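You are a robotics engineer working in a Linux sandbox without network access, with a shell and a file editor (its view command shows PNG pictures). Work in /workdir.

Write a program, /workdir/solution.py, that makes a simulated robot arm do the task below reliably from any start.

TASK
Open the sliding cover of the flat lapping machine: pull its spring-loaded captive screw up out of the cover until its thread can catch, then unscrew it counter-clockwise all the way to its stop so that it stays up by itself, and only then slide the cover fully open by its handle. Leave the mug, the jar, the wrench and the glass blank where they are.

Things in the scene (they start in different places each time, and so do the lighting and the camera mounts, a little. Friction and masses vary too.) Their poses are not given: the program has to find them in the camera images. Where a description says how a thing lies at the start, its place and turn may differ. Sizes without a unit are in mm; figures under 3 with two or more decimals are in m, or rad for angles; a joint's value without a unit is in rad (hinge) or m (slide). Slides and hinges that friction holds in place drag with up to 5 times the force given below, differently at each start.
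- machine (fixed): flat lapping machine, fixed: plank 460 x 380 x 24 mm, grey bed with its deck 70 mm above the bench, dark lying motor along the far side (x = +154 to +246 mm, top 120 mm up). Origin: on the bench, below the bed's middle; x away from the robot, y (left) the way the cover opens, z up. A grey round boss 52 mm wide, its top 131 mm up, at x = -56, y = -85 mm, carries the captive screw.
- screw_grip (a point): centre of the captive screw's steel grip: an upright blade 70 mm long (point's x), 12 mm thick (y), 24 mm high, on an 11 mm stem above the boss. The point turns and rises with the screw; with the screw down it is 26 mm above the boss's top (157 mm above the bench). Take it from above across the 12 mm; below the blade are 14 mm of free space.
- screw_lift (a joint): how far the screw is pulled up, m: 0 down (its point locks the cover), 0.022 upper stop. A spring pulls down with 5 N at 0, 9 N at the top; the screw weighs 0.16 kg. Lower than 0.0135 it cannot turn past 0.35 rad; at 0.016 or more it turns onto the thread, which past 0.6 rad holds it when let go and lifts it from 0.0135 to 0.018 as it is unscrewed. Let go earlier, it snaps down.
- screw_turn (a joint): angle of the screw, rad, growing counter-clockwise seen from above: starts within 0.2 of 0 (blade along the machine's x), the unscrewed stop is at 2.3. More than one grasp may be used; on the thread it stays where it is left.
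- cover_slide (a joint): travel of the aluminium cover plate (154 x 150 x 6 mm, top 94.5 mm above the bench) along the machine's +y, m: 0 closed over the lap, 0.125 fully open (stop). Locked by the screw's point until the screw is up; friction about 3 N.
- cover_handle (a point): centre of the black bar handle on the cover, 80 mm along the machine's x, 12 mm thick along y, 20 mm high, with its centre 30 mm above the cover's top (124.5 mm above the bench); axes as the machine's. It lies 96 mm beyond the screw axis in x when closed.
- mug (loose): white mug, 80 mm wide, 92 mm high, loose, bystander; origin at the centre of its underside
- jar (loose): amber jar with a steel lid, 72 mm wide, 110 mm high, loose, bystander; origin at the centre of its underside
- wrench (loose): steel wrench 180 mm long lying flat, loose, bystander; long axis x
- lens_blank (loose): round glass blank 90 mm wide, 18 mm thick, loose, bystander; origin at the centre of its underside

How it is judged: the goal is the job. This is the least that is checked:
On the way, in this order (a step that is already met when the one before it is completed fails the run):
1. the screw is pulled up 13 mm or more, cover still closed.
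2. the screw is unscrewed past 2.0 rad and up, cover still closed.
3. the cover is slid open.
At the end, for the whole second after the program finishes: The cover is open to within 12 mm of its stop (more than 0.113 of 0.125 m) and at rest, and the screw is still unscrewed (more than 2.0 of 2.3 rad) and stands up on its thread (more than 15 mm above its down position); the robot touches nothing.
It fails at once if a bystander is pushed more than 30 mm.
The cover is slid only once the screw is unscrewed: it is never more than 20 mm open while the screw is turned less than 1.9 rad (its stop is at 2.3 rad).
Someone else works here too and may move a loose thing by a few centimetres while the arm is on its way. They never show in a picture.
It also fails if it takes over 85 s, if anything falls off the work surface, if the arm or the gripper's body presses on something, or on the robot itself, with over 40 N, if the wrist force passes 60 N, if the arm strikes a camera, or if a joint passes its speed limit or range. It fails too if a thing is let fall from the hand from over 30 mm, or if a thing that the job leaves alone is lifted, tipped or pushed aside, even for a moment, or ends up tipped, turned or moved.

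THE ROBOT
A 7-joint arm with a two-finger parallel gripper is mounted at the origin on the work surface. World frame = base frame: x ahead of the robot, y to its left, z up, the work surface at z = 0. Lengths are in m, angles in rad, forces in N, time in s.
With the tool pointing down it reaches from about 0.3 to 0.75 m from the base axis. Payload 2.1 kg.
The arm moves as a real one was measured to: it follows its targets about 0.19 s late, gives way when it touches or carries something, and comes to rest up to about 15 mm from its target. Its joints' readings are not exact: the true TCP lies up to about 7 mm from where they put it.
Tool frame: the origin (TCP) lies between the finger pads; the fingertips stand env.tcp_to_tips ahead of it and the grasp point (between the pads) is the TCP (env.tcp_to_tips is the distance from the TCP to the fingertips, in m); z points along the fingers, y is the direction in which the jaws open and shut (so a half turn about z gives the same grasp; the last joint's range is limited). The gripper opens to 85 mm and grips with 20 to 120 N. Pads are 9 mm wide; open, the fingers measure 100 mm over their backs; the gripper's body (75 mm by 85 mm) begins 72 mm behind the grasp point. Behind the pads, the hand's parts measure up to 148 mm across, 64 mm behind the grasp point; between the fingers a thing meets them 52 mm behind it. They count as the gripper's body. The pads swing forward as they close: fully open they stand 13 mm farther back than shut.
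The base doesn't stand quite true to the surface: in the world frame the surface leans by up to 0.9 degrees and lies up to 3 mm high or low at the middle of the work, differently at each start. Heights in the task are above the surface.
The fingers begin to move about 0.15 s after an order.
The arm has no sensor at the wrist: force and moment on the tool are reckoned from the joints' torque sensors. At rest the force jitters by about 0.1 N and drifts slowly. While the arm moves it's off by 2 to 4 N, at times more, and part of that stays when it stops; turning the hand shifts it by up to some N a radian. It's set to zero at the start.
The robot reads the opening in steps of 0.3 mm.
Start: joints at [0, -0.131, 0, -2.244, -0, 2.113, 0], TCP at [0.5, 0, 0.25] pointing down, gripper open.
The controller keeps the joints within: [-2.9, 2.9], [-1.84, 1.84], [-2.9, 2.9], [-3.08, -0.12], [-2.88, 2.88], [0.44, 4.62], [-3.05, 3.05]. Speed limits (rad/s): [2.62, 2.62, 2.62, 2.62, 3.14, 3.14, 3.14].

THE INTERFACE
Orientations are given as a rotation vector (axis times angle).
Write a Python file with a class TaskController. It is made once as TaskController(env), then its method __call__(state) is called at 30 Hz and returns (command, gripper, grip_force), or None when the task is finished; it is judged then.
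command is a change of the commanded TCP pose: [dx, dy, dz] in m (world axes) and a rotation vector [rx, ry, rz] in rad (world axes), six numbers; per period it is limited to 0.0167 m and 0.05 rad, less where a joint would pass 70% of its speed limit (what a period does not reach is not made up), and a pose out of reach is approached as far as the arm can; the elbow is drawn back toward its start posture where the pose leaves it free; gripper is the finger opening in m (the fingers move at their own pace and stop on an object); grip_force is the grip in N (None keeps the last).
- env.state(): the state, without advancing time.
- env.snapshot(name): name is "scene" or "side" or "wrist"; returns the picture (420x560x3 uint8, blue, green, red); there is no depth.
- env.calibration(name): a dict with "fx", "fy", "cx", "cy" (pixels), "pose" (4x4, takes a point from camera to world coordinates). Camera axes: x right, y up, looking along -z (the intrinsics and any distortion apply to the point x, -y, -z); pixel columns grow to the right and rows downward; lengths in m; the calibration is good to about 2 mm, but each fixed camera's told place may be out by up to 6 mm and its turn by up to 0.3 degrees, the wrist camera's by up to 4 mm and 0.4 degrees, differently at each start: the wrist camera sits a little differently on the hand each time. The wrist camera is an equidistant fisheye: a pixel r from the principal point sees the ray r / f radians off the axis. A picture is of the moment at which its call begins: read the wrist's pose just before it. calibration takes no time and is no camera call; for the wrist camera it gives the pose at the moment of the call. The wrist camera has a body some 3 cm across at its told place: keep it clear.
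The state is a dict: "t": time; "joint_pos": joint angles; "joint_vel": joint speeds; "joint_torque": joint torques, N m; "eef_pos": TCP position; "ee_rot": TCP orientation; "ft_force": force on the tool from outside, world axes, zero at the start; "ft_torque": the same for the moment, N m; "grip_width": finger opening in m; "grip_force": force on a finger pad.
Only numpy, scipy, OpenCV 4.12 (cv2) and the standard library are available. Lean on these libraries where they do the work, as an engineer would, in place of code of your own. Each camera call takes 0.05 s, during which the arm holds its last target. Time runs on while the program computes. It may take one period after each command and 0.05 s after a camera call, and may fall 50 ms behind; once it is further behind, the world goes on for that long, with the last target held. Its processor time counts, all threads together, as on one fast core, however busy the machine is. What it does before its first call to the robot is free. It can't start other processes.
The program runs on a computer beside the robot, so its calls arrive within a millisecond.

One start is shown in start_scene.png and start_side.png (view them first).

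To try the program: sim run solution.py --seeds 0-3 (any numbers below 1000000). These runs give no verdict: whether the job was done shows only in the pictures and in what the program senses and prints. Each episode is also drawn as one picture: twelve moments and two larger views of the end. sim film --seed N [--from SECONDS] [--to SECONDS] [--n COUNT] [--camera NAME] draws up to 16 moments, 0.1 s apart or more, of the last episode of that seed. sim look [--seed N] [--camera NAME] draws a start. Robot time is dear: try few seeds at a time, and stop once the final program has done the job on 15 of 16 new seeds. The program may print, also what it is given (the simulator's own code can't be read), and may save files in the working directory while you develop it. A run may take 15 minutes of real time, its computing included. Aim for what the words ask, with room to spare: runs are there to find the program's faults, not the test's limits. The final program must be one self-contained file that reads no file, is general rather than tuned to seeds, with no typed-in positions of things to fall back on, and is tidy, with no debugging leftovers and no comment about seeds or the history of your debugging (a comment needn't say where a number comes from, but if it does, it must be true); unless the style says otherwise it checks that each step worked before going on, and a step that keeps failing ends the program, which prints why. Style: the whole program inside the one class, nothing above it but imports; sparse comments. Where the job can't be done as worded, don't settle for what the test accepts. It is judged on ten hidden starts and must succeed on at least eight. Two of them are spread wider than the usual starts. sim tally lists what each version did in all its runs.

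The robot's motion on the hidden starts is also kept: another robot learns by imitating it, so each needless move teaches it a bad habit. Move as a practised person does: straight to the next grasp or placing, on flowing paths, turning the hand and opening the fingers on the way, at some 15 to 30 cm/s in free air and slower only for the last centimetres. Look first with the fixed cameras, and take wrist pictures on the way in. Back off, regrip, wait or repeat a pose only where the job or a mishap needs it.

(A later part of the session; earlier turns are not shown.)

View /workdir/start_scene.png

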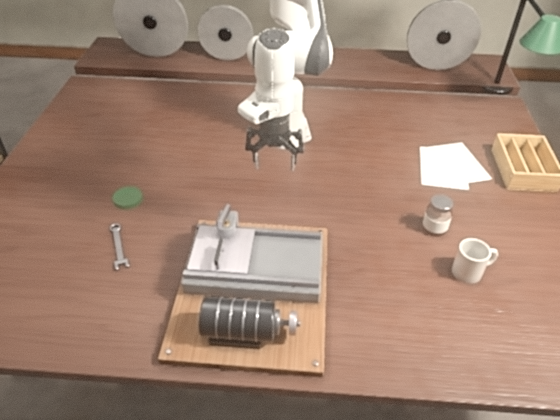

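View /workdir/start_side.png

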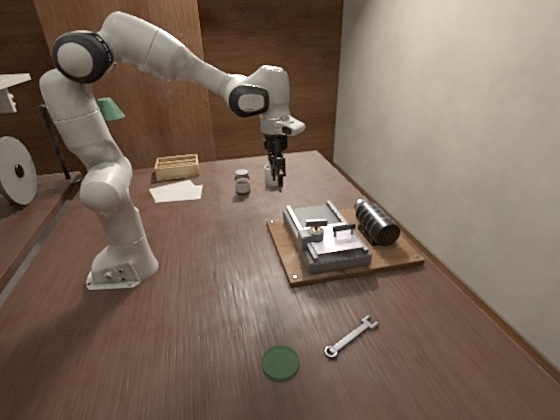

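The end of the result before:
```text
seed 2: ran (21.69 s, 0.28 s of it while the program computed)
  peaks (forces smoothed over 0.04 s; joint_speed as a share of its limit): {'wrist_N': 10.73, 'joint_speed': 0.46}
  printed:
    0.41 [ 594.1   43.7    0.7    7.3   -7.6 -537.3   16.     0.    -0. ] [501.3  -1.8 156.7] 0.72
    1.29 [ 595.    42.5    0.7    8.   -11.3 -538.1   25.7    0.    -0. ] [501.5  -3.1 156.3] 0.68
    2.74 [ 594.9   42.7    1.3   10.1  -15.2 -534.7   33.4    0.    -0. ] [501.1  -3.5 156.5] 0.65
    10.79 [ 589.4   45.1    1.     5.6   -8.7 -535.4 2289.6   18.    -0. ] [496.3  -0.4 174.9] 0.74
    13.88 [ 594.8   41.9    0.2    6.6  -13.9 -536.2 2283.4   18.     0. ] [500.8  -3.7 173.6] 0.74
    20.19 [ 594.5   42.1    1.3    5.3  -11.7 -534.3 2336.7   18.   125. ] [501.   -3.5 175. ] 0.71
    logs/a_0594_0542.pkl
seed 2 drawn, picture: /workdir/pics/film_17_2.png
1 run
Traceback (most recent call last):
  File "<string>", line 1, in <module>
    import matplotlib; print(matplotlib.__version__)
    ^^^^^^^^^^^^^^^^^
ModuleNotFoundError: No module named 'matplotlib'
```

View /workdir/pics/film_17_2.png

```bash
cd /workdir; cat > show.py <<'E'
import pickle,sys,numpy as np
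L,_=pickle.load(open(sys.argv[1],'rb')); n=int(sys.argv[2]) if len(sys.argv)>2 else 4
t0,t1=(float(sys.argv[3]),float(sys.argv[4])) if len(sys.argv)>3 else (0,99)
f=lambda a,s=1,w=6,p=1:' '.join(f'{x*s:{w}.{p}f}' for x in a)
print('t phase | pose | err | trim | F | T | w | q7 cpu')
for r in L[::n]:
  if t0<=r['t']<=t1: print(f"{r['t']:5.2f} {r['phase'][-9:]:9s}|{f(r['pose'],1000)}|{f(r['err'],1000,4,0)}|{f(r['trim'],1000,4,0)}|{f(r['ft_force'],1,5)}|{f(r['ft_torque'],1,5,2)}|{r['grip_width']*1000:4.1f} {r['grip_force']:3.0f}|{r['joint_pos'][6]:.2f} {r['cpu']*1000:.0f}")
E
python3 show.py logs/a_0594_0542.pkl 4
```

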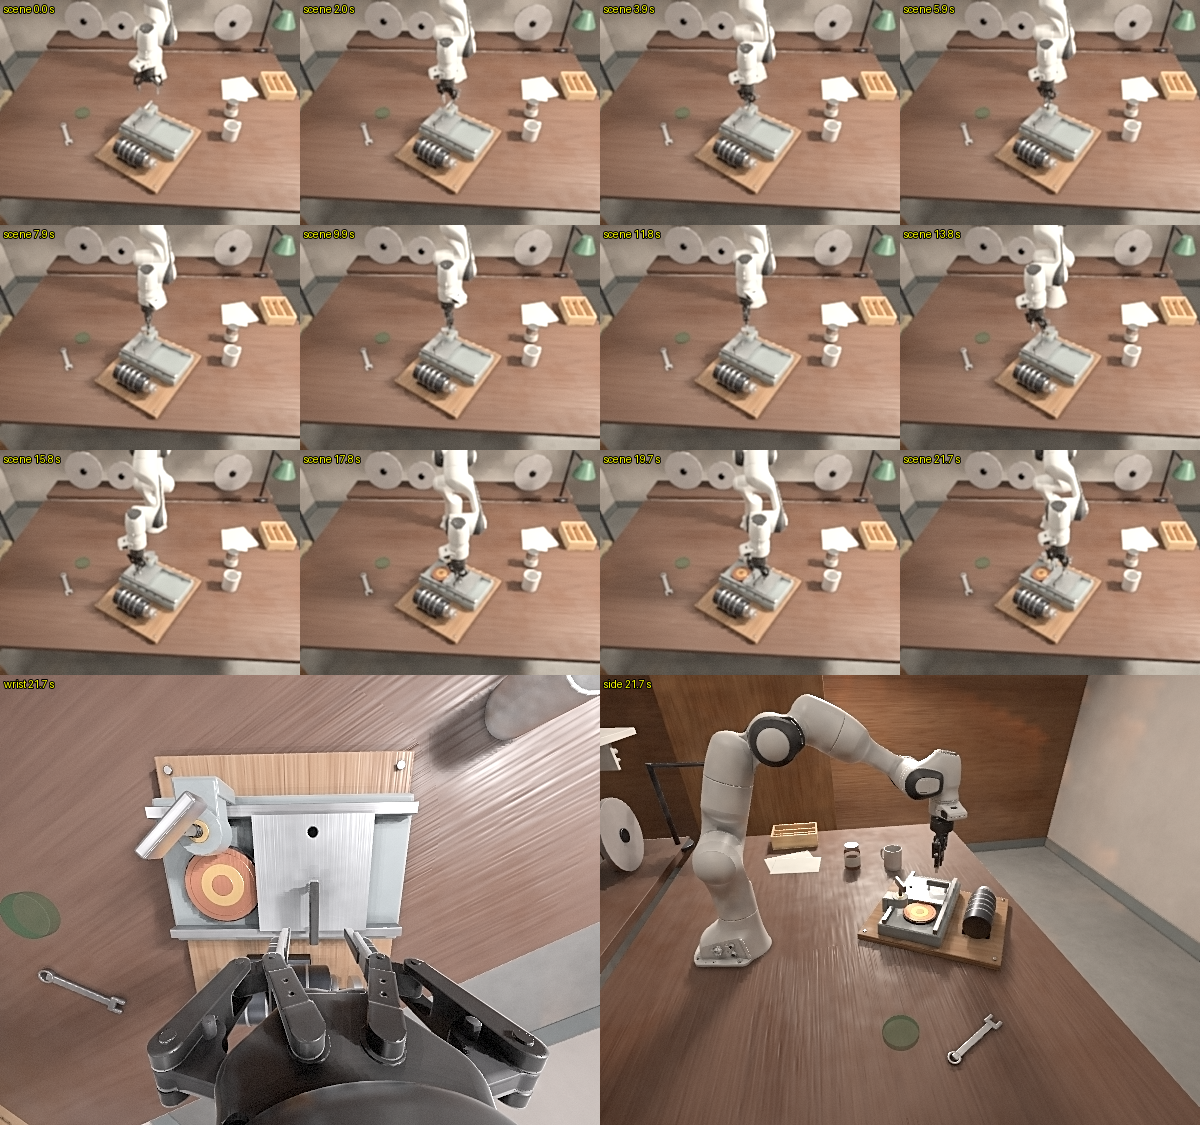

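```text
t phase | pose | err | trim | F | T | w | q7 cpu
 0.00          | 500.5    0.0  251.0    0.0|  -0   -0   -1    0    2   -0|  -0   -0   -0    0    0   -0|  0.0   0.0   0.0| 0.00  0.00 -0.00|85.3   0|0.00 304
 0.56 ach_screw| 500.5    0.0  251.0    0.0|  -0   -0   -1    0    2   -0|  -0   -0   -0   -0    1   -0|  0.1  -0.3  -0.1| 0.00  0.00 -0.00|85.1   0|-0.00 0
 0.69 ach_screw| 500.5   -0.0  251.0   -0.0|  -0    0   -1   -0    2    0|  -0    0   -1   -0    1    0|  0.3   0.1  -0.3|-0.00 -0.01  0.01|79.0   0|0.00 0
 0.82 ach_screw| 500.4   -0.0  250.8  -20.6|  -0   -0   -2   -0    1    3|  -1   -0   -1   -0    2    1|  0.3  -0.3  -0.2| 0.04 -0.01  0.02|59.1   0|0.02 0
 0.96 ach_screw| 499.9   -0.3  248.5  -97.3|   0   -0   -3   -0   -3    2|  -1   -0   -2   -0    1    2| -0.3  -0.4   1.4|-0.03  0.00 -0.02|50.1   0|0.10 0
 1.09 ach_screw| 499.9   -1.4  241.6 -217.7|   1    1   -4   -0   -6  -10|  -0    0   -4   -0   -1   -0| -0.7  -1.1   2.6|-0.10 -0.00 -0.02|50.1   0|0.21 0
 1.23 ach_screw| 500.7   -2.4  230.3 -346.1|   0    1   -3    0   -6  -26|  -0    0   -5   -0   -3   -7| -0.4   0.2   2.7|-0.19  0.03 -0.04|50.1   0|0.34 0
 1.41 ach_screw| 500.9   -2.5  213.5 -467.7|   0    1    0    0   -7  -33|  -0    1   -5    0   -5  -17|  0.3  -0.8   0.1|-0.01 -0.00  0.06|50.1   0|0.46 0
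 1.54 ach_screw| 500.9   -2.2  206.1 -502.9|   0    0    1    0   -8  -18|   0    1   -5    0   -7  -26|  0.1  -2.0   0.7| 0.04 -0.00  0.10|50.1   0|0.50 0
 1.68 ach_screw| 501.3   -2.4  202.4 -518.4|   0    0    2    0   -6   -0|   0    1   -4    0  -10  -28| -1.0  -2.0   0.9| 0.03 -0.04  0.02|50.1   0|0.51 1
 1.81 ach_screw| 501.9   -2.7  199.4 -523.5|  -0   -0    1    0   -2    9|   0    1   -4    0  -11  -26| -1.2  -2.1   0.4| 0.08 -0.09  0.00|50.1   0|0.52 0
 1.94 ach_screw| 502.1   -2.9  192.7 -524.0|  -1   -0   -1    0    3   12|  -0    1   -4    1  -10  -22| -0.4  -0.8   1.3|-0.01 -0.02  0.01|50.1   0|0.52 0
 2.08 ach_screw| 501.6   -2.9  181.4 -524.1|  -0   -0   -2    0    4   12|  -0    1   -5    1   -9  -18| -0.3  -1.7   0.3| 0.07 -0.02  0.07|50.1   0|0.52 0
 2.21 ach_screw| 500.8   -2.9  169.1 -524.1|   1   -0   -1    0    2   12|  -0    1   -5    1   -8  -14| -1.1  -1.1   1.2|-0.03  0.00 -0.01|50.1   0|0.52 0
 2.34 ach_screw| 500.5   -2.8  160.2 -524.0|   1   -0    1    0   -3   12|   0    1   -5    1   -8  -10| -1.3  -0.8   1.3|-0.06 -0.00 -0.04|50.1   0|0.52 0
 2.48 ach_screw| 500.6   -2.8  156.7 -524.0|   1   -0    3   -0   -5   12|   1    1   -4    1  -10   -7| -0.5  -1.3   0.5| 0.02 -0.04  0.02|50.1   0|0.52 0
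 2.61 ach_screw| 500.9   -2.8  156.6 -524.1|   1   -0    3   -0   -4   12|   1    0   -4    1  -11   -3| -0.6  -1.2   0.5| 0.02 -0.04  0.01|50.1   0|0.52 0
 2.74 grasp    | 501.2   -2.8  156.7 -524.1|   0   -0    3   -0   -3   12|   1    0   -3    1  -12    0| -0.3  -1.3   0.8| 0.00 -0.01  0.03|50.1   0|0.52 13
 2.92 grasp    | 501.4   -2.8  156.8 -524.0|   0   -0    2   -0   -2   12|   1    0   -3    1  -12    0| -0.5  -1.1   0.5| 0.03 -0.03  0.03|50.1   0|0.52 0
 3.06 grasp    | 501.5   -2.8  156.8 -524.0|   0   -0    2   -0   -2   12|   1    0   -3    1  -12    0| -0.5  -1.3   0.5| 0.04 -0.04  0.03|34.2   0|0.52 0
 3.19 grasp    | 501.5   -2.9  156.8 -524.1|   0   -0    2   -0   -2   12|   1    0   -3    1  -12    0| -2.0  -3.8   2.8|-0.81  0.46  0.06|14.0   2|0.52 0
 3.33 grasp    | 501.0   -3.8  157.2 -523.6|   1    1    2    1   -2   11|   1    0   -3    1  -12    0| -1.3  -1.7   1.8| 0.22  0.25  0.09| 9.0 100|0.52 0
 3.46 grasp    | 501.0   -3.8  157.3 -523.6|   1    1    2    1   -2   11|   1    0   -3    1  -12    0| -0.8  -2.0   1.8| 0.03  0.29  0.11| 9.0 100|0.52 0
 3.59 grasp    | 501.0   -3.8  157.2 -523.6|   1    1    2    1   -2   11|   1    0   -3    1  -12    0| -0.8  -2.2   1.9| 0.03  0.30  0.11| 9.0 100|0.52 0
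 3.73 grasp    | 501.0   -3.8  157.2 -523.6|   1    1    2    1   -2   11|   1    0   -3    1  -12    0| -1.1  -1.9   2.2| 0.10  0.29  0.11| 9.0 100|0.52 0
 3.86 pull_up  | 501.0   -3.8  157.2 -523.6|   0   -0    0    1   -2    0|   1    1   -1    1  -12   11| -0.9  -2.1   2.2| 0.06  0.29  0.11| 9.0 100|0.52 0
 3.99 pull_up  | 501.0   -3.8  157.2 -523.6|  -0   -0    0    1   -2    0|   1    1   -1    1  -12   11| -0.9  -2.0   2.0| 0.05  0.30  0.11| 9.0 100|0.52 0
 4.12 pull_up  | 501.0   -3.8  157.3 -523.6|  -0    0    2    1   -2    0|   1    1   -1    1  -12   11| -0.6  -2.1   0.2| 0.06  0.20  0.11| 9.0 100|0.52 0
 4.26 pull_up  | 501.0   -3.8  157.4 -523.6|  -0   -0    6    1   -1    0|   1    1    1    1  -12   11| -0.0  -2.0  -3.2| 0.08  0.03  0.11| 9.0 100|0.52 0
 4.39 pull_up  | 501.1   -3.8  157.6 -523.6|  -0   -0   12    1   -1    0|   1    1    4    1  -12   11|  0.4  -1.9  -6.0| 0.08 -0.00  0.12| 9.0 100|0.52 0
 4.53 pull_up  | 501.1   -3.8  159.1 -523.6|  -0    0   16    1    0    0|   1    1    9    1  -12   11| -0.4  -1.4  -6.7|-0.02  0.17  0.08| 9.0 100|0.52 0
 4.66 pull_up  | 501.1   -3.8  163.3 -523.6|  -0    0   15    1    0    0|   1    1   14    1  -12   11| -0.4  -2.3  -8.0|-0.14  0.09  0.10| 9.0  99|0.52 0
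 4.79 pull_up  | 501.0   -3.9  168.5 -523.7|  -0    0   10    1    0    0|   1    1   18    1  -12   11|  0.7  -2.9  -9.7|-0.21  0.02  0.16| 9.0  99|0.52 0
 4.92 pull_up  | 501.0   -3.9  172.6 -523.8|  -0    0    6    1    0    0|   1    1   21    1  -12   11|  0.4  -3.1 -10.2|-0.23 -0.05  0.13| 9.0  99|0.52 1
 5.06 pull_up  | 501.0   -4.0  175.0 -523.9|  -0    0    3    1   -0    0|   1    1   22    1  -12   11|  0.3  -2.5 -11.2|-0.20 -0.11  0.10| 9.0  99|0.52 0
 5.19 pull_up  | 501.0   -4.0  176.2 -523.9|  -0    0    2    1   -0    0|   1    1   23    1  -12   11|  0.5  -2.8 -11.2|-0.21 -0.11  0.12| 9.0  99|0.52 0
 5.33 pull_up  | 501.0   -4.0  176.7 -523.9|  -0    0    2    1   -1    0|   1    1   23    1  -12   11|  0.2  -2.9 -11.1|-0.20 -0.14  0.10| 9.0  99|0.52 0
 5.46 unscrew  | 501.0   -4.0  177.0 -523.9|  -0    0    1    1   -1    0|   1    1   24    1  -12   11| -0.1  -2.5 -11.2|-0.22 -0.15  0.08| 9.0  99|0.52 0
 5.59 unscrew  | 501.0   -4.0  177.4 -523.4|  -0    0    1    1   -1   -0|   1    1   24    1  -12   11| -0.5  -2.5 -11.3|-0.21 -0.15  0.03| 9.0  99|0.52 0
 5.72 unscrew  | 501.0   -4.0  177.7 -518.8|  -0    0    1    1   -1   -1|   1    1   24    1  -12   11| -0.2  -2.6 -10.7|-0.17 -0.14  0.02| 9.0  98|0.51 0
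 5.86 unscrew  | 501.0   -4.0  177.9 -502.2|  -0    0    0    1   -1   -2|   1    1   25    1  -12   11| -0.5  -2.3 -10.6|-0.02 -0.14  0.01| 9.0  98|0.50 0
 5.99 unscrew  | 501.1   -4.0  178.1 -468.4|  -0    0    0    1   -1   -3|   1    1   25    1  -12   11| -1.0  -0.5 -10.6| 0.32 -0.18 -0.05| 9.0  98|0.46 1
 6.12 unscrew  | 501.1   -3.9  178.2 -413.3|  -0    0    0    1   -1   -3|   1    1   25    1  -12   11| -0.4  -0.2 -11.2| 0.36 -0.16 -0.05| 9.0  98|0.41 1
 6.26 unscrew  | 501.2   -3.7  178.2 -335.0|  -0   -0    0    1   -1   -3|   1    1   25    1  -12   11|  1.1  -1.5 -11.8| 0.40 -0.13  0.08| 9.0  98|0.33 0
 6.39 unscrew  | 501.2   -3.4  178.3 -233.0|  -0   -0   -0    1   -1   -2|   1    1   25    1  -12   11|  0.2  -1.1 -12.4| 0.39 -0.16  0.01| 9.0  98|0.23 0
 6.53 unscrew  | 501.3   -3.0  178.3 -108.2|  -0   -1   -0    1   -1   -1|   1    1   25    1  -12   11| -1.4  -1.5 -12.3| 0.46 -0.20 -0.12| 9.0  98|0.10 0
 6.66 unscrew  | 501.3   -2.7  178.3   37.2|  -0   -1   -0    1   -1    1|   1    1   25    1  -12   11| -0.4  -0.3 -11.5| 0.42 -0.09 -0.06| 9.0  98|-0.04 0
 6.79 unscrew  | 501.2   -2.2  178.3  200.0|  -0   -2   -0    1   -1    3|   1    1   25    1  -12   11|  0.9  -0.2 -11.8| 0.49  0.02  0.03| 9.0  98|-0.20 0
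 6.92 unscrew  | 501.1   -1.8  178.3  376.0|  -0   -2   -0    1   -1    5|   1    1   25    1  -12   11| -0.2   0.7 -11.5| 0.49  0.03 -0.06| 9.0  98|-0.38 0
 7.06 unscrew  | 500.9   -1.3  178.3  560.8|   0   -2   -0    1   -2    7|   1    1   24    1  -12   11| -0.4   0.5 -11.1| 0.48  0.08 -0.08| 9.0  98|-0.56 0
 7.19 unscrew  | 500.6   -0.9  178.3  749.1|   0   -3   -0    1   -3    9|   1    1   24    1  -12   11| -1.7   1.9  -9.9| 0.37  0.06 -0.09| 9.0  98|-0.75 0
 7.33 unscrew  | 500.2   -0.6  178.3  935.8|   1   -3   -0    0   -4   10|   1    1   24    1  -12   11| -1.6   2.3 -10.9| 0.42  0.19 -0.03| 9.0  98|-0.94 0
 7.46 unscrew  | 499.8   -0.4  178.4 1115.9|   1   -3   -0    0   -5   12|   1    1   24    1  -12   11| -1.9   2.5 -11.4| 0.44  0.29 -0.03| 9.0  98|-1.12 0
 7.59 unscrew  | 499.4   -0.2  178.4 1284.5|   2   -4   -0    0   -7   13|   1    1   24    1  -12   11| -1.5   2.2 -10.0| 0.39  0.28 -0.01| 9.0  98|-1.28 0
 7.72 unscrew  | 499.1   -0.2  178.4 1437.2|   2   -4   -0    0   -8   14|   1    1   24    1  -12   11| -1.9   1.9 -12.0| 0.42  0.47 -0.04| 9.0  98|-1.44 0
 7.86 unscrew  | 498.7   -0.1  178.4 1570.6|   2   -4   -0   -0   -9   15|   1    1   24    1  -12   11| -2.9   2.4 -10.7| 0.36  0.39  0.00| 9.0  99|-1.57 0
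 7.99 unscrew  | 498.4   -0.1  178.4 1681.9|   3   -4   -0   -0  -10   15|   1    1   24    1  -12   11| -2.6   1.9 -10.0| 0.37  0.37 -0.04| 9.0  99|-1.68 0
 8.12 unscrew  | 498.2   -0.2  178.4 1769.1|   3   -4   -0   -0  -11   15|   1    1   24    1  -12   11| -3.0   3.1  -9.2| 0.33  0.25 -0.15| 9.0  98|-1.77 0
 8.26 unscrew  | 498.2   -0.3  178.4 1820.5|   3   -4   -0   -0  -11   26|   1    1   24    1  -12   11| -3.7   3.4 -10.5| 0.39  0.37 -0.66| 9.0 100|-1.82 0
 8.39 unscrew  | 498.2   -0.3  178.4 1848.0|   3   -4   -0    0  -11   39|   1    1   24    1  -12   11| -3.1   3.2 -10.3| 0.38  0.37 -0.94| 9.0 102|-1.85 0
 8.53 unscrew  | 498.1   -0.3  178.3 1861.3|   3   -4   -0    0  -11   47|   1    1   24    1  -12   11| -2.5   2.9 -10.6| 0.38  0.41 -1.12| 9.0 103|-1.86 0
 8.66 unscrew  | 498.1   -0.3  178.3 1865.7|   3   -4   -0    0  -11   49|   1    1   24    1  -12   11| -2.7   2.6 -10.6| 0.37  0.41 -1.17| 9.0 104|-1.87 0
 8.79 unscrew  | 498.1   -0.3  178.3 1866.6|   3   -4   -0    0  -11   49|   1    1   24    1  -12   11| -2.7   2.5 -10.6| 0.37  0.42 -1.19| 9.0 104|-1.87 0
 8.93 unscrew  | 498.1   -0.3  178.3 1866.8|   3   -4   -0    0  -11   49|   1    1   24    1  -12   11| -2.7   2.5 -10.7| 0.38  0.42 -1.19| 9.0 104|-1.87 0
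 9.06 unscrew  | 498.1   -0.3  178.3 1866.9|   3   -4   -0    0  -11   48|   1    1   24    1  -12   11| -2.7   2.5 -10.6| 0.38  0.42 -1.19| 9.0 104|-1.87 0
 9.19 unscrew  | 498.1   -0.3  178.4 1866.9|   3   -4   -0    0  -11   48|   1    1   24    1  -12   11| -2.6   2.5 -10.6| 0.38  0.43 -1.20| 9.0 104|-1.87 0
 9.32 release  | 498.1   -0.3  178.3 1866.9|   3   -4   -0    0  -11   48|   1    1   24    1  -12   11| -2.5   2.4 -10.7| 0.38  0.43 -1.19| 9.0 104|-1.87 0
 9.46 release  | 498.2   -0.3  178.4 1870.6|   3   -3   -0    0  -11   45|   1    1   24    1  -12   11| -0.2  -0.1  -1.8|-0.36 -0.07  0.05|15.1   0|-1.87 0
 9.59 release  | 504.1   -0.3  188.3 1877.9|  -4   -2  -10   -1    9   15|   1    1   22    1  -12   11| -1.6   1.7  -0.2|-0.15 -0.06  0.16|35.0   0|-1.88 0
 9.72 release  | 506.3   -0.2  197.0 1878.0|  -8   -0  -19   -1   24  -11|   1    1   17    1  -12   11| -0.9   1.6   0.1|-0.17  0.04  0.14|49.8   0|-1.88 1
 9.86 release  | 506.5   -0.0  198.4 1878.2|  -8   -0  -20   -1   26  -11|   1    1   10    1  -12   11| -0.9   1.9  -0.5|-0.18  0.03  0.16|50.1   0|-1.88 0
 9.99 release  | 504.1    0.1  195.8 1878.5|  -6   -0  -17   -1   20  -12|   1    1    4    1  -12   11| -0.4   1.0   0.1|-0.14  0.03  0.08|50.1   0|-1.88 0
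10.12 ch_handle| 500.7    0.3  190.8 1878.9|  -3   -1  -12   -1   10  -12|   1    1   -1    1  -10    9|  0.1   1.0  -0.1|-0.14  0.07  0.08|50.1   0|-1.88 0
10.26 ch_handle| 498.6    0.4  185.3 1879.2|  -0   -1   -7   -1    1  -12|   1    1   -4    0   -9    5| -0.8   0.7  -0.3|-0.13  0.00  0.06|50.1   0|-1.88 0
10.39 ch_handle| 497.8    0.3  182.2 1879.1|   0   -1   -2   -1   -4  -12|   1    1   -5    0  -10    1| -0.5   1.3  -0.2|-0.13 -0.02  0.10|50.1   0|-1.88 0
10.53 ch_handle| 498.8   -0.0  183.8 1878.5|  -1   -0    5   -1   -0  -12|   1    1   -5   -0  -11   -3| -1.6   1.1  -1.4|-0.14  0.02  0.10|50.1   0|-1.88 0
10.66 ch_handle| 502.7   -0.3  192.2 1877.8|  -5    0   12   -1   12  -11|  -0    1   -2   -0   -8   -6| -0.1   2.4  -1.5|-0.20  0.06  0.16|50.1   0|-1.88 0
10.79 ch_handle| 503.8   -0.5  206.2 1876.1|  -6    0   11   -1   16   -9|  -2    1    2   -1   -3  -10| -0.9   1.2  -1.1|-0.17  0.07  0.10|50.1   0|-1.88 13
10.97 ch_handle| 502.7   -0.3  221.3 1872.5|  -5    0    2   -2   18   -6|  -4    1    4   -1    3  -12| -0.2   0.3  -0.6|-0.13  0.11  0.03|50.1   0|-1.87 0
11.11 ch_handle| 500.7   -0.2  224.4 1866.4|  -2   -0   -1   -2   15   -1|  -5    1    4   -2    8  -13|  0.1   0.8  -0.3|-0.13  0.10  0.05|50.1   0|-1.87 0
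11.24 ch_handle| 499.0   -0.3  224.3 1850.0|  -0   -0   -1   -2   10    3|  -5    1    4   -3   12  -12| -0.3   1.2   0.0|-0.14  0.01  0.10|50.1   0|-1.85 0
11.38 ch_handle| 498.1   -0.9  224.3 1816.6|   2   -0   -1   -2    6    5|  -5    0    3   -4   14  -11| -0.5   0.8   0.2|-0.12 -0.01  0.06|50.1   0|-1.82 0
11.51 ch_handle| 498.4   -2.1  225.3 1761.0|   3   -0   -2   -2    5    5|  -4    0    3   -4   16   -9| -0.5   0.9  -0.6|-0.12  0.07  0.07|50.1   0|-1.76 0
11.64 ch_handle| 500.2   -3.8  226.8 1679.9|   4   -0   -3   -1    6    3|  -3    0    2   -5   18   -8| -1.3   2.2  -1.1|-0.16  0.08  0.15|50.1   0|-1.69 0
11.78 ch_handle| 504.0   -6.2  227.3 1571.8|   4   -0   -4   -1    7    1|  -2    0    1   -5   20   -7| -0.2   1.9   0.7|-0.15  0.01  0.13|50.1   0|-1.58 0
11.91 ch_handle| 509.4   -9.0  226.6 1437.6|   3   -0   -3   -0    6   -2|  -0    0   -1   -5   22   -8| -1.2   1.4   0.7|-0.13 -0.06  0.07|50.1   0|-1.45 0
12.04 ch_handle| 516.0  -12.3  225.2 1279.8|   2    0   -2    0    4   -4|   0    0   -1   -5   24   -9| -0.1   1.2  -0.1|-0.11  0.04  0.10|50.1   0|-1.30 0
12.18 ch_handle| 523.1  -15.9  223.9 1102.6|   1   -0   -1    1    2   -6|   1    0   -2   -5   25  -10| -0.6   1.9  -0.6|-0.10  0.04  0.09|50.1   0|-1.13 1
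12.31 ch_handle| 530.5  -19.5  223.1  912.5|   0   -0    0    1    1   -9|   1    0   -2   -5   25  -13|  0.2   0.6  -0.6|-0.04  0.05  0.05|50.1   0|-0.95 0
12.44 ch_handle| 537.8  -23.0  222.9  717.4|  -0   -1    1    2   -0  -14|   1   -0   -2   -4   25  -17| -0.1   0.8  -0.3|-0.06  0.02  0.02|50.1   0|-0.76 1
12.57 ch_handle| 544.9  -26.7  223.0  520.9|  -1   -1    0    2   -0  -19|   1   -0   -1   -4   25  -23| -1.2   0.8  -0.7| 0.01 -0.01 -0.07|50.1   0|-0.57 0
12.71 ch_handle| 551.5  -31.0  223.2  323.5|  -1   -1    0    3   -1  -18|   1   -1   -1   -3   25  -29| -0.8   0.3   0.7|-0.07 -0.04 -0.07|50.1   0|-0.38 0
12.84 ch_handle| 557.6  -35.6  223.4  128.2|  -0   -0   -0    4   -1   -8|   0   -1   -1   -2   25  -34| -1.9  -0.3   1.0|-0.06 -0.10 -0.18|50.1   0|-0.19 0
12.97 ch_handle| 563.1  -40.0  223.4  -46.8|  -0    1   -0    5   -1   -1|   0   -1   -1   -0   25  -35| -1.1   0.5  -0.8| 0.05 -0.06 -0.09|50.1   0|-0.02 0
13.11 ch_handle| 567.9  -43.7  223.2 -195.5|  -0    2    0    6   -1    2|   0   -1   -1    1   24  -34| -0.6  -1.3   0.3| 0.03 -0.05 -0.04|50.1   0|0.12 0
13.24 ch_handle| 572.0  -46.5  223.1 -316.5|  -0    2    0    7   -2    2|   0    0   -1    4   24  -33| -1.5  -0.8  -0.3| 0.04 -0.09 -0.08|50.1   0|0.24 0
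13.38 ch_handle| 575.3  -48.4  222.9 -409.3|  -0    2    0    8   -2    2|   0    1   -1    6   23  -33| -1.0  -1.4   0.1| 0.06 -0.08 -0.02|50.1   0|0.33 0
13.51 ch_handle| 577.6  -49.4  222.8 -474.6|  -0    2    1    8   -2    2|   0    1   -1    9   22  -32| -2.4  -0.8   0.3| 0.04 -0.14 -0.13|50.1   0|0.39 1
13.64 ch_handle| 579.0  -49.8  222.4 -514.9|  -1    1    1    8   -2    3|  -0    2   -1   12   22  -31| -0.4  -0.2  -0.0| 0.03 -0.08 -0.02|50.1   0|0.43 0
13.78 ch_handle| 578.7  -49.5  219.6 -535.1|   0    0   -0    6   -7    4|  -0    2   -1   14   20  -30|  0.5  -0.7  -0.0| 0.09 -0.07  0.06|50.1   0|0.45 1
13.96 ch_handle| 577.4  -49.4  208.4 -543.4|   2    0   -4    2  -21    8|   0    2   -1   15   15  -28| -0.0  -0.6   0.5| 0.06 -0.07  0.03|50.1   0|0.45 0
14.09 ch_handle| 578.9  -49.8  194.4 -546.1|   0    1   -8    1  -22   11|   1    2   -4   16    7  -25|  0.4  -1.2   2.0|-0.01 -0.03  0.06|50.1   0|0.45 0
14.22 ch_handle| 580.5  -50.1  172.1 -548.3|  -1    1   -5    1  -15   13|   0    2   -6   16    2  -21| -0.2  -0.5   0.6|-0.00 -0.06 -0.01|50.1   0|0.45 0
14.36 ch_handle| 580.0  -50.1  148.2 -549.4|  -1    1    1    1  -13   14|   0    3   -6   16   -3  -16| -0.6  -1.6   0.2| 0.03 -0.05  0.04|50.1   0|0.45 0
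14.49 ch_handle| 579.1  -49.7  130.8 -549.1|   0    1    5    2  -13   14|   0    3   -5   17   -7  -11|  0.5  -1.6   0.1| 0.02  0.01  0.10|50.1   0|0.45 0
14.62 ch_handle| 578.9  -49.2  123.5 -548.5|   0    0    6    2  -11   13|   0    3   -3   17  -11   -7|  0.2  -0.3   0.6|-0.06  0.03  0.03|50.1   0|0.45 0
14.76 ch_handle| 579.8  -49.0  123.4 -548.0|  -1   -0    5    1   -7   13|   0    3   -2   18  -14   -3| -0.0  -0.5   0.1| 0.02 -0.04  0.02|50.1   0|0.45 0
14.89 grasp    | 580.7  -48.9  123.7 -545.6|  -1   -0    4    1   -4   10|   0    3   -2   18  -14   -3| -0.6  -0.7   0.0| 0.04 -0.06  0.00|50.1   0|0.45 1
15.03 grasp    | 581.0  -49.0  124.1 -544.3|  -2   -0    4    0   -3    9|   0    3   -2   18  -14   -3| -0.9  -0.5  -0.3| 0.03 -0.08 -0.03|39.2   0|0.45 0
15.16 grasp    | 581.1  -49.0  124.3 -543.9|  -2   -0    4   -0   -2    9|   0    3   -2   18  -14   -3| -1.3  -0.2  -0.2| 0.03 -0.10 -0.06|19.1   0|0.45 0
15.29 grasp    | 581.0  -49.3  124.7 -544.1|  -2    0    3   -1   -1    9|   0    3   -2   18  -14   -3| -1.7  -0.7   0.1| 0.08  0.20  0.01|10.1  62|0.45 0
15.43 grasp    | 581.0  -49.3  124.7 -544.1|  -2    0    3   -2   -1    9|   0    3   -2   18  -14   -3| -1.5  -0.5  -0.2| 0.04  0.21  0.02|10.1  62|0.45 1
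15.56 grasp    | 581.0  -49.3  124.7 -544.1|  -2    0    3   -2   -1    9|   0    3   -2   18  -14   -3| -1.8  -0.5   0.2| 0.02  0.24  0.01|10.1  62|0.45 0
15.69 grasp    | 581.0  -49.3  124.7 -544.2|  -2    0    3   -2   -1    9|   0    3   -2   18  -14   -3| -1.7  -0.5   0.3|-0.00  0.26  0.00|10.1  62|0.45 0
15.82 slide    | 581.0  -49.3  124.6 -544.3|   0   -0    0   -3   -1    0|  -1    3    1   17  -14    6| -1.7  -0.4   0.5|-0.02  0.27  0.00|10.1  62|0.45 0
15.96 slide    | 581.0  -49.3  124.7 -544.4|   0   -0   -0   -3   -1    0|  -1    3    1   17  -15    6| -1.8  -0.4   0.6|-0.07  0.27  0.00|10.1  62|0.45 0
16.09 slide    | 581.0  -49.2  124.6 -544.3|   0    0    0   -3   -1    0|  -1    3    1   16  -15    6| -2.0  -1.3   0.7|-0.30  0.30 -0.00|10.1  62|0.45 0
16.23 slide    | 581.0  -49.0  124.6 -544.1|   1    2    0   -3   -1   -0|  -1    3    1   15  -15    6| -1.3  -3.3   0.3|-0.73  0.10  0.01|10.1  62|0.45 1
16.36 slide    | 581.8  -47.5  124.7 -541.5|   3    5    0   -4    1   -3|  -1    4    1   14  -15    6|  0.8  -5.3  -3.8|-1.16 -0.40 -0.00|10.1  61|0.45 0
16.49 slide    | 584.7  -42.7  124.8 -536.4|   6    9    0   -5    5   -8|  -0    5    1   13  -14    4|  0.8  -7.1  -3.3|-1.38 -0.14  0.02|10.1  61|0.45 0
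16.62 slide    | 590.7  -32.6  125.0 -536.6|   7   11    0   -8   10   -8|   0    6    1   11  -12    2| -1.7  -7.2  -3.9|-1.52  0.02 -0.10|10.1  61|0.47 0
16.76 slide    | 599.8  -17.1  125.2 -537.7|   6    9    0   -9   17   -7|   1    8    1    9   -8    0| -1.8  -9.2  -3.4|-1.51  0.23  0.00|10.1  61|0.50 0
16.89 slide    | 609.9    0.0  125.5 -538.3|   5    7   -0   -7   20   -6|   2    9    1    7   -3   -1| -1.0  -8.3  -2.5|-1.59  0.12 -0.04|10.1  61|0.53 0
17.02 slide    | 619.7   16.7  125.8 -539.4|   4    6   -0   -6   16   -5|   3   10    1    5    2   -3| -0.2  -7.1  -4.7|-1.34  0.01 -0.00|10.1  61|0.56 0
17.16 slide    | 628.7   32.0  126.0 -540.2|   3    4   -0   -5   11   -4|   3   10    1    3    5   -4| -1.4  -6.7  -2.9|-1.25 -0.01 -0.04|10.1  61|0.59 0
17.29 slide    | 636.3   44.9  126.2 -540.9|   2    2   -0   -5    7   -3|   3   11    1    2    8   -5| -0.9  -6.3  -2.8|-1.05  0.02  0.03|10.1  61|0.61 0
17.43 slide    | 642.0   54.6  126.4 -541.6|   1    1   -0   -5    4   -3|   4   11    1    1    9   -6| -1.1  -5.7  -2.9|-0.84  0.01  0.06|10.1  61|0.63 0
17.56 slide    | 643.8   57.6  126.4 -542.5|   2    2   -0   -1   -3   -2|   4   11    1   -0    9   -6| -3.1  -7.8  -3.3|-1.17  0.44  0.10|10.1  62|0.64 0
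17.69 slide    | 643.8   57.7  126.4 -544.0|   3    4   -0   -0   -8   -0|   4   11    1   -0    8   -6| -3.9  -7.9  -2.0|-1.08  0.61  0.12|10.1  62|0.64 0
17.82 slide    | 643.8   57.7  126.4 -544.4|   3    4   -0   -0   -8    0|   5   12    1   -0    5   -6| -4.0  -7.9  -2.2|-1.18  0.60  0.13|10.1  62|0.64 0
17.96 slide    | 643.8   57.7  126.4 -544.5|   3    4   -0   -0   -8    0|   5   12    1   -0    3   -6| -4.0  -8.5  -2.1|-1.27  0.60  0.13|10.1  62|0.64 0
18.09 slide    | 643.8   57.7  126.4 -544.7|   3    4   -0   -0   -8    0|   5   13    1   -1    1   -6| -3.8  -8.8  -2.1|-1.35  0.60  0.13|10.1  62|0.64 0
18.23 slide    | 643.8   57.7  126.4 -544.8|   3    4   -0   -0   -8    1|   6   13    1   -1   -1   -6| -4.0  -9.0  -1.9|-1.42  0.61  0.13|10.1  62|0.64 0
18.36 slide    | 643.8   57.7  126.4 -544.9|   3    4   -0    0   -8    1|   6   14    1   -1   -3   -6| -4.0  -9.1  -1.7|-1.50  0.61  0.13|10.1  62|0.64 0
18.49 release  | 643.8   57.8  126.4 -544.9|   3    4   -0    1   -8    1|   7   14    1   -1   -5   -6| -4.2  -9.3  -1.8|-1.53  0.62  0.12|10.1  63|0.64 0
18.62 release  | 644.4   59.5  126.3 -543.6|   2    2   -0    1   -7   -1|   7   15    1   -0   -8   -6| -0.8  -2.9  -1.4| 0.14 -0.08  0.04|20.9   0|0.64 0
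18.76 release  | 646.5   67.3  128.9 -538.9|  -2   -8   -3    0   -1   -6|   7   14    1   -0   -9   -7| -1.0  -1.3  -1.0| 0.21 -0.14  0.03|40.8   0|0.65 0
18.89 release  | 647.1   71.0  129.8 -537.0|  -3  -13   -3   -0    1   -8|   7   13    1   -0   -8   -9| -0.3  -0.7  -0.2| 0.11 -0.07  0.04|50.1   0|0.65 0
19.02 release  | 647.1   70.6  129.8 -537.8|  -3  -13   -3    0    1   -7|   6   11    1   -0   -8  -11| -0.7  -0.8  -0.5| 0.08 -0.08 -0.01|50.1   0|0.65 0
19.16 release  | 647.3   69.3  129.8 -539.6|  -4  -12   -3    1    1   -5|   6    9    1   -0   -8  -12| -1.0   0.3  -0.5| 0.03 -0.09 -0.07|50.1   0|0.65 0
19.29          | 647.5   67.6  129.8 -541.8|  -4  -10   -3    2    1   -3|   4    6    0    1   -8  -14| -0.5   0.4  -0.3| 0.01 -0.06 -0.05|50.1   0|0.65 0
19.43          | 647.7   65.4  129.8 -544.7|  -4   -8   -3    3    1   -0|   3    3   -1    2   -7  -14| -0.0   0.2  -0.7| 0.05 -0.06 -0.00|50.1   0|0.65 0
19.56          | 648.4   62.6  131.0 -548.8|  -5   -5    1    4    3    4|   2    1   -1    3   -7  -13| -1.1   0.6  -1.9| 0.06 -0.10 -0.09|50.1   0|0.65 0
19.69          | 651.1   60.1  140.4 -552.9|  -7   -2    7    4   14    8|  -0   -0    0    4   -3  -11| -0.9  -1.8  -2.2| 0.15 -0.15  0.01|50.1   0|0.65 0
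19.82          | 651.0   58.2  160.0 -555.9|  -7   -0    8    4   16   11|  -3   -0    3    5    2   -8|  0.2  -1.0  -1.9| 0.14 -0.10  0.05|50.1   0|0.65 0
19.96          | 649.1   57.2  183.3 -557.2|  -5    1    3    4   16   12|  -5   -0    5    7    7   -4|  0.6   0.0  -1.4| 0.14 -0.11  0.03|50.1   0|0.65 0
20.09          | 646.5   56.8  199.2 -557.4|  -3    1   -4    5   16   12|  -6   -0    5    8   12    0| -1.3  -1.9  -0.9| 0.21 -0.16  0.01|50.1   0|0.65 0
```

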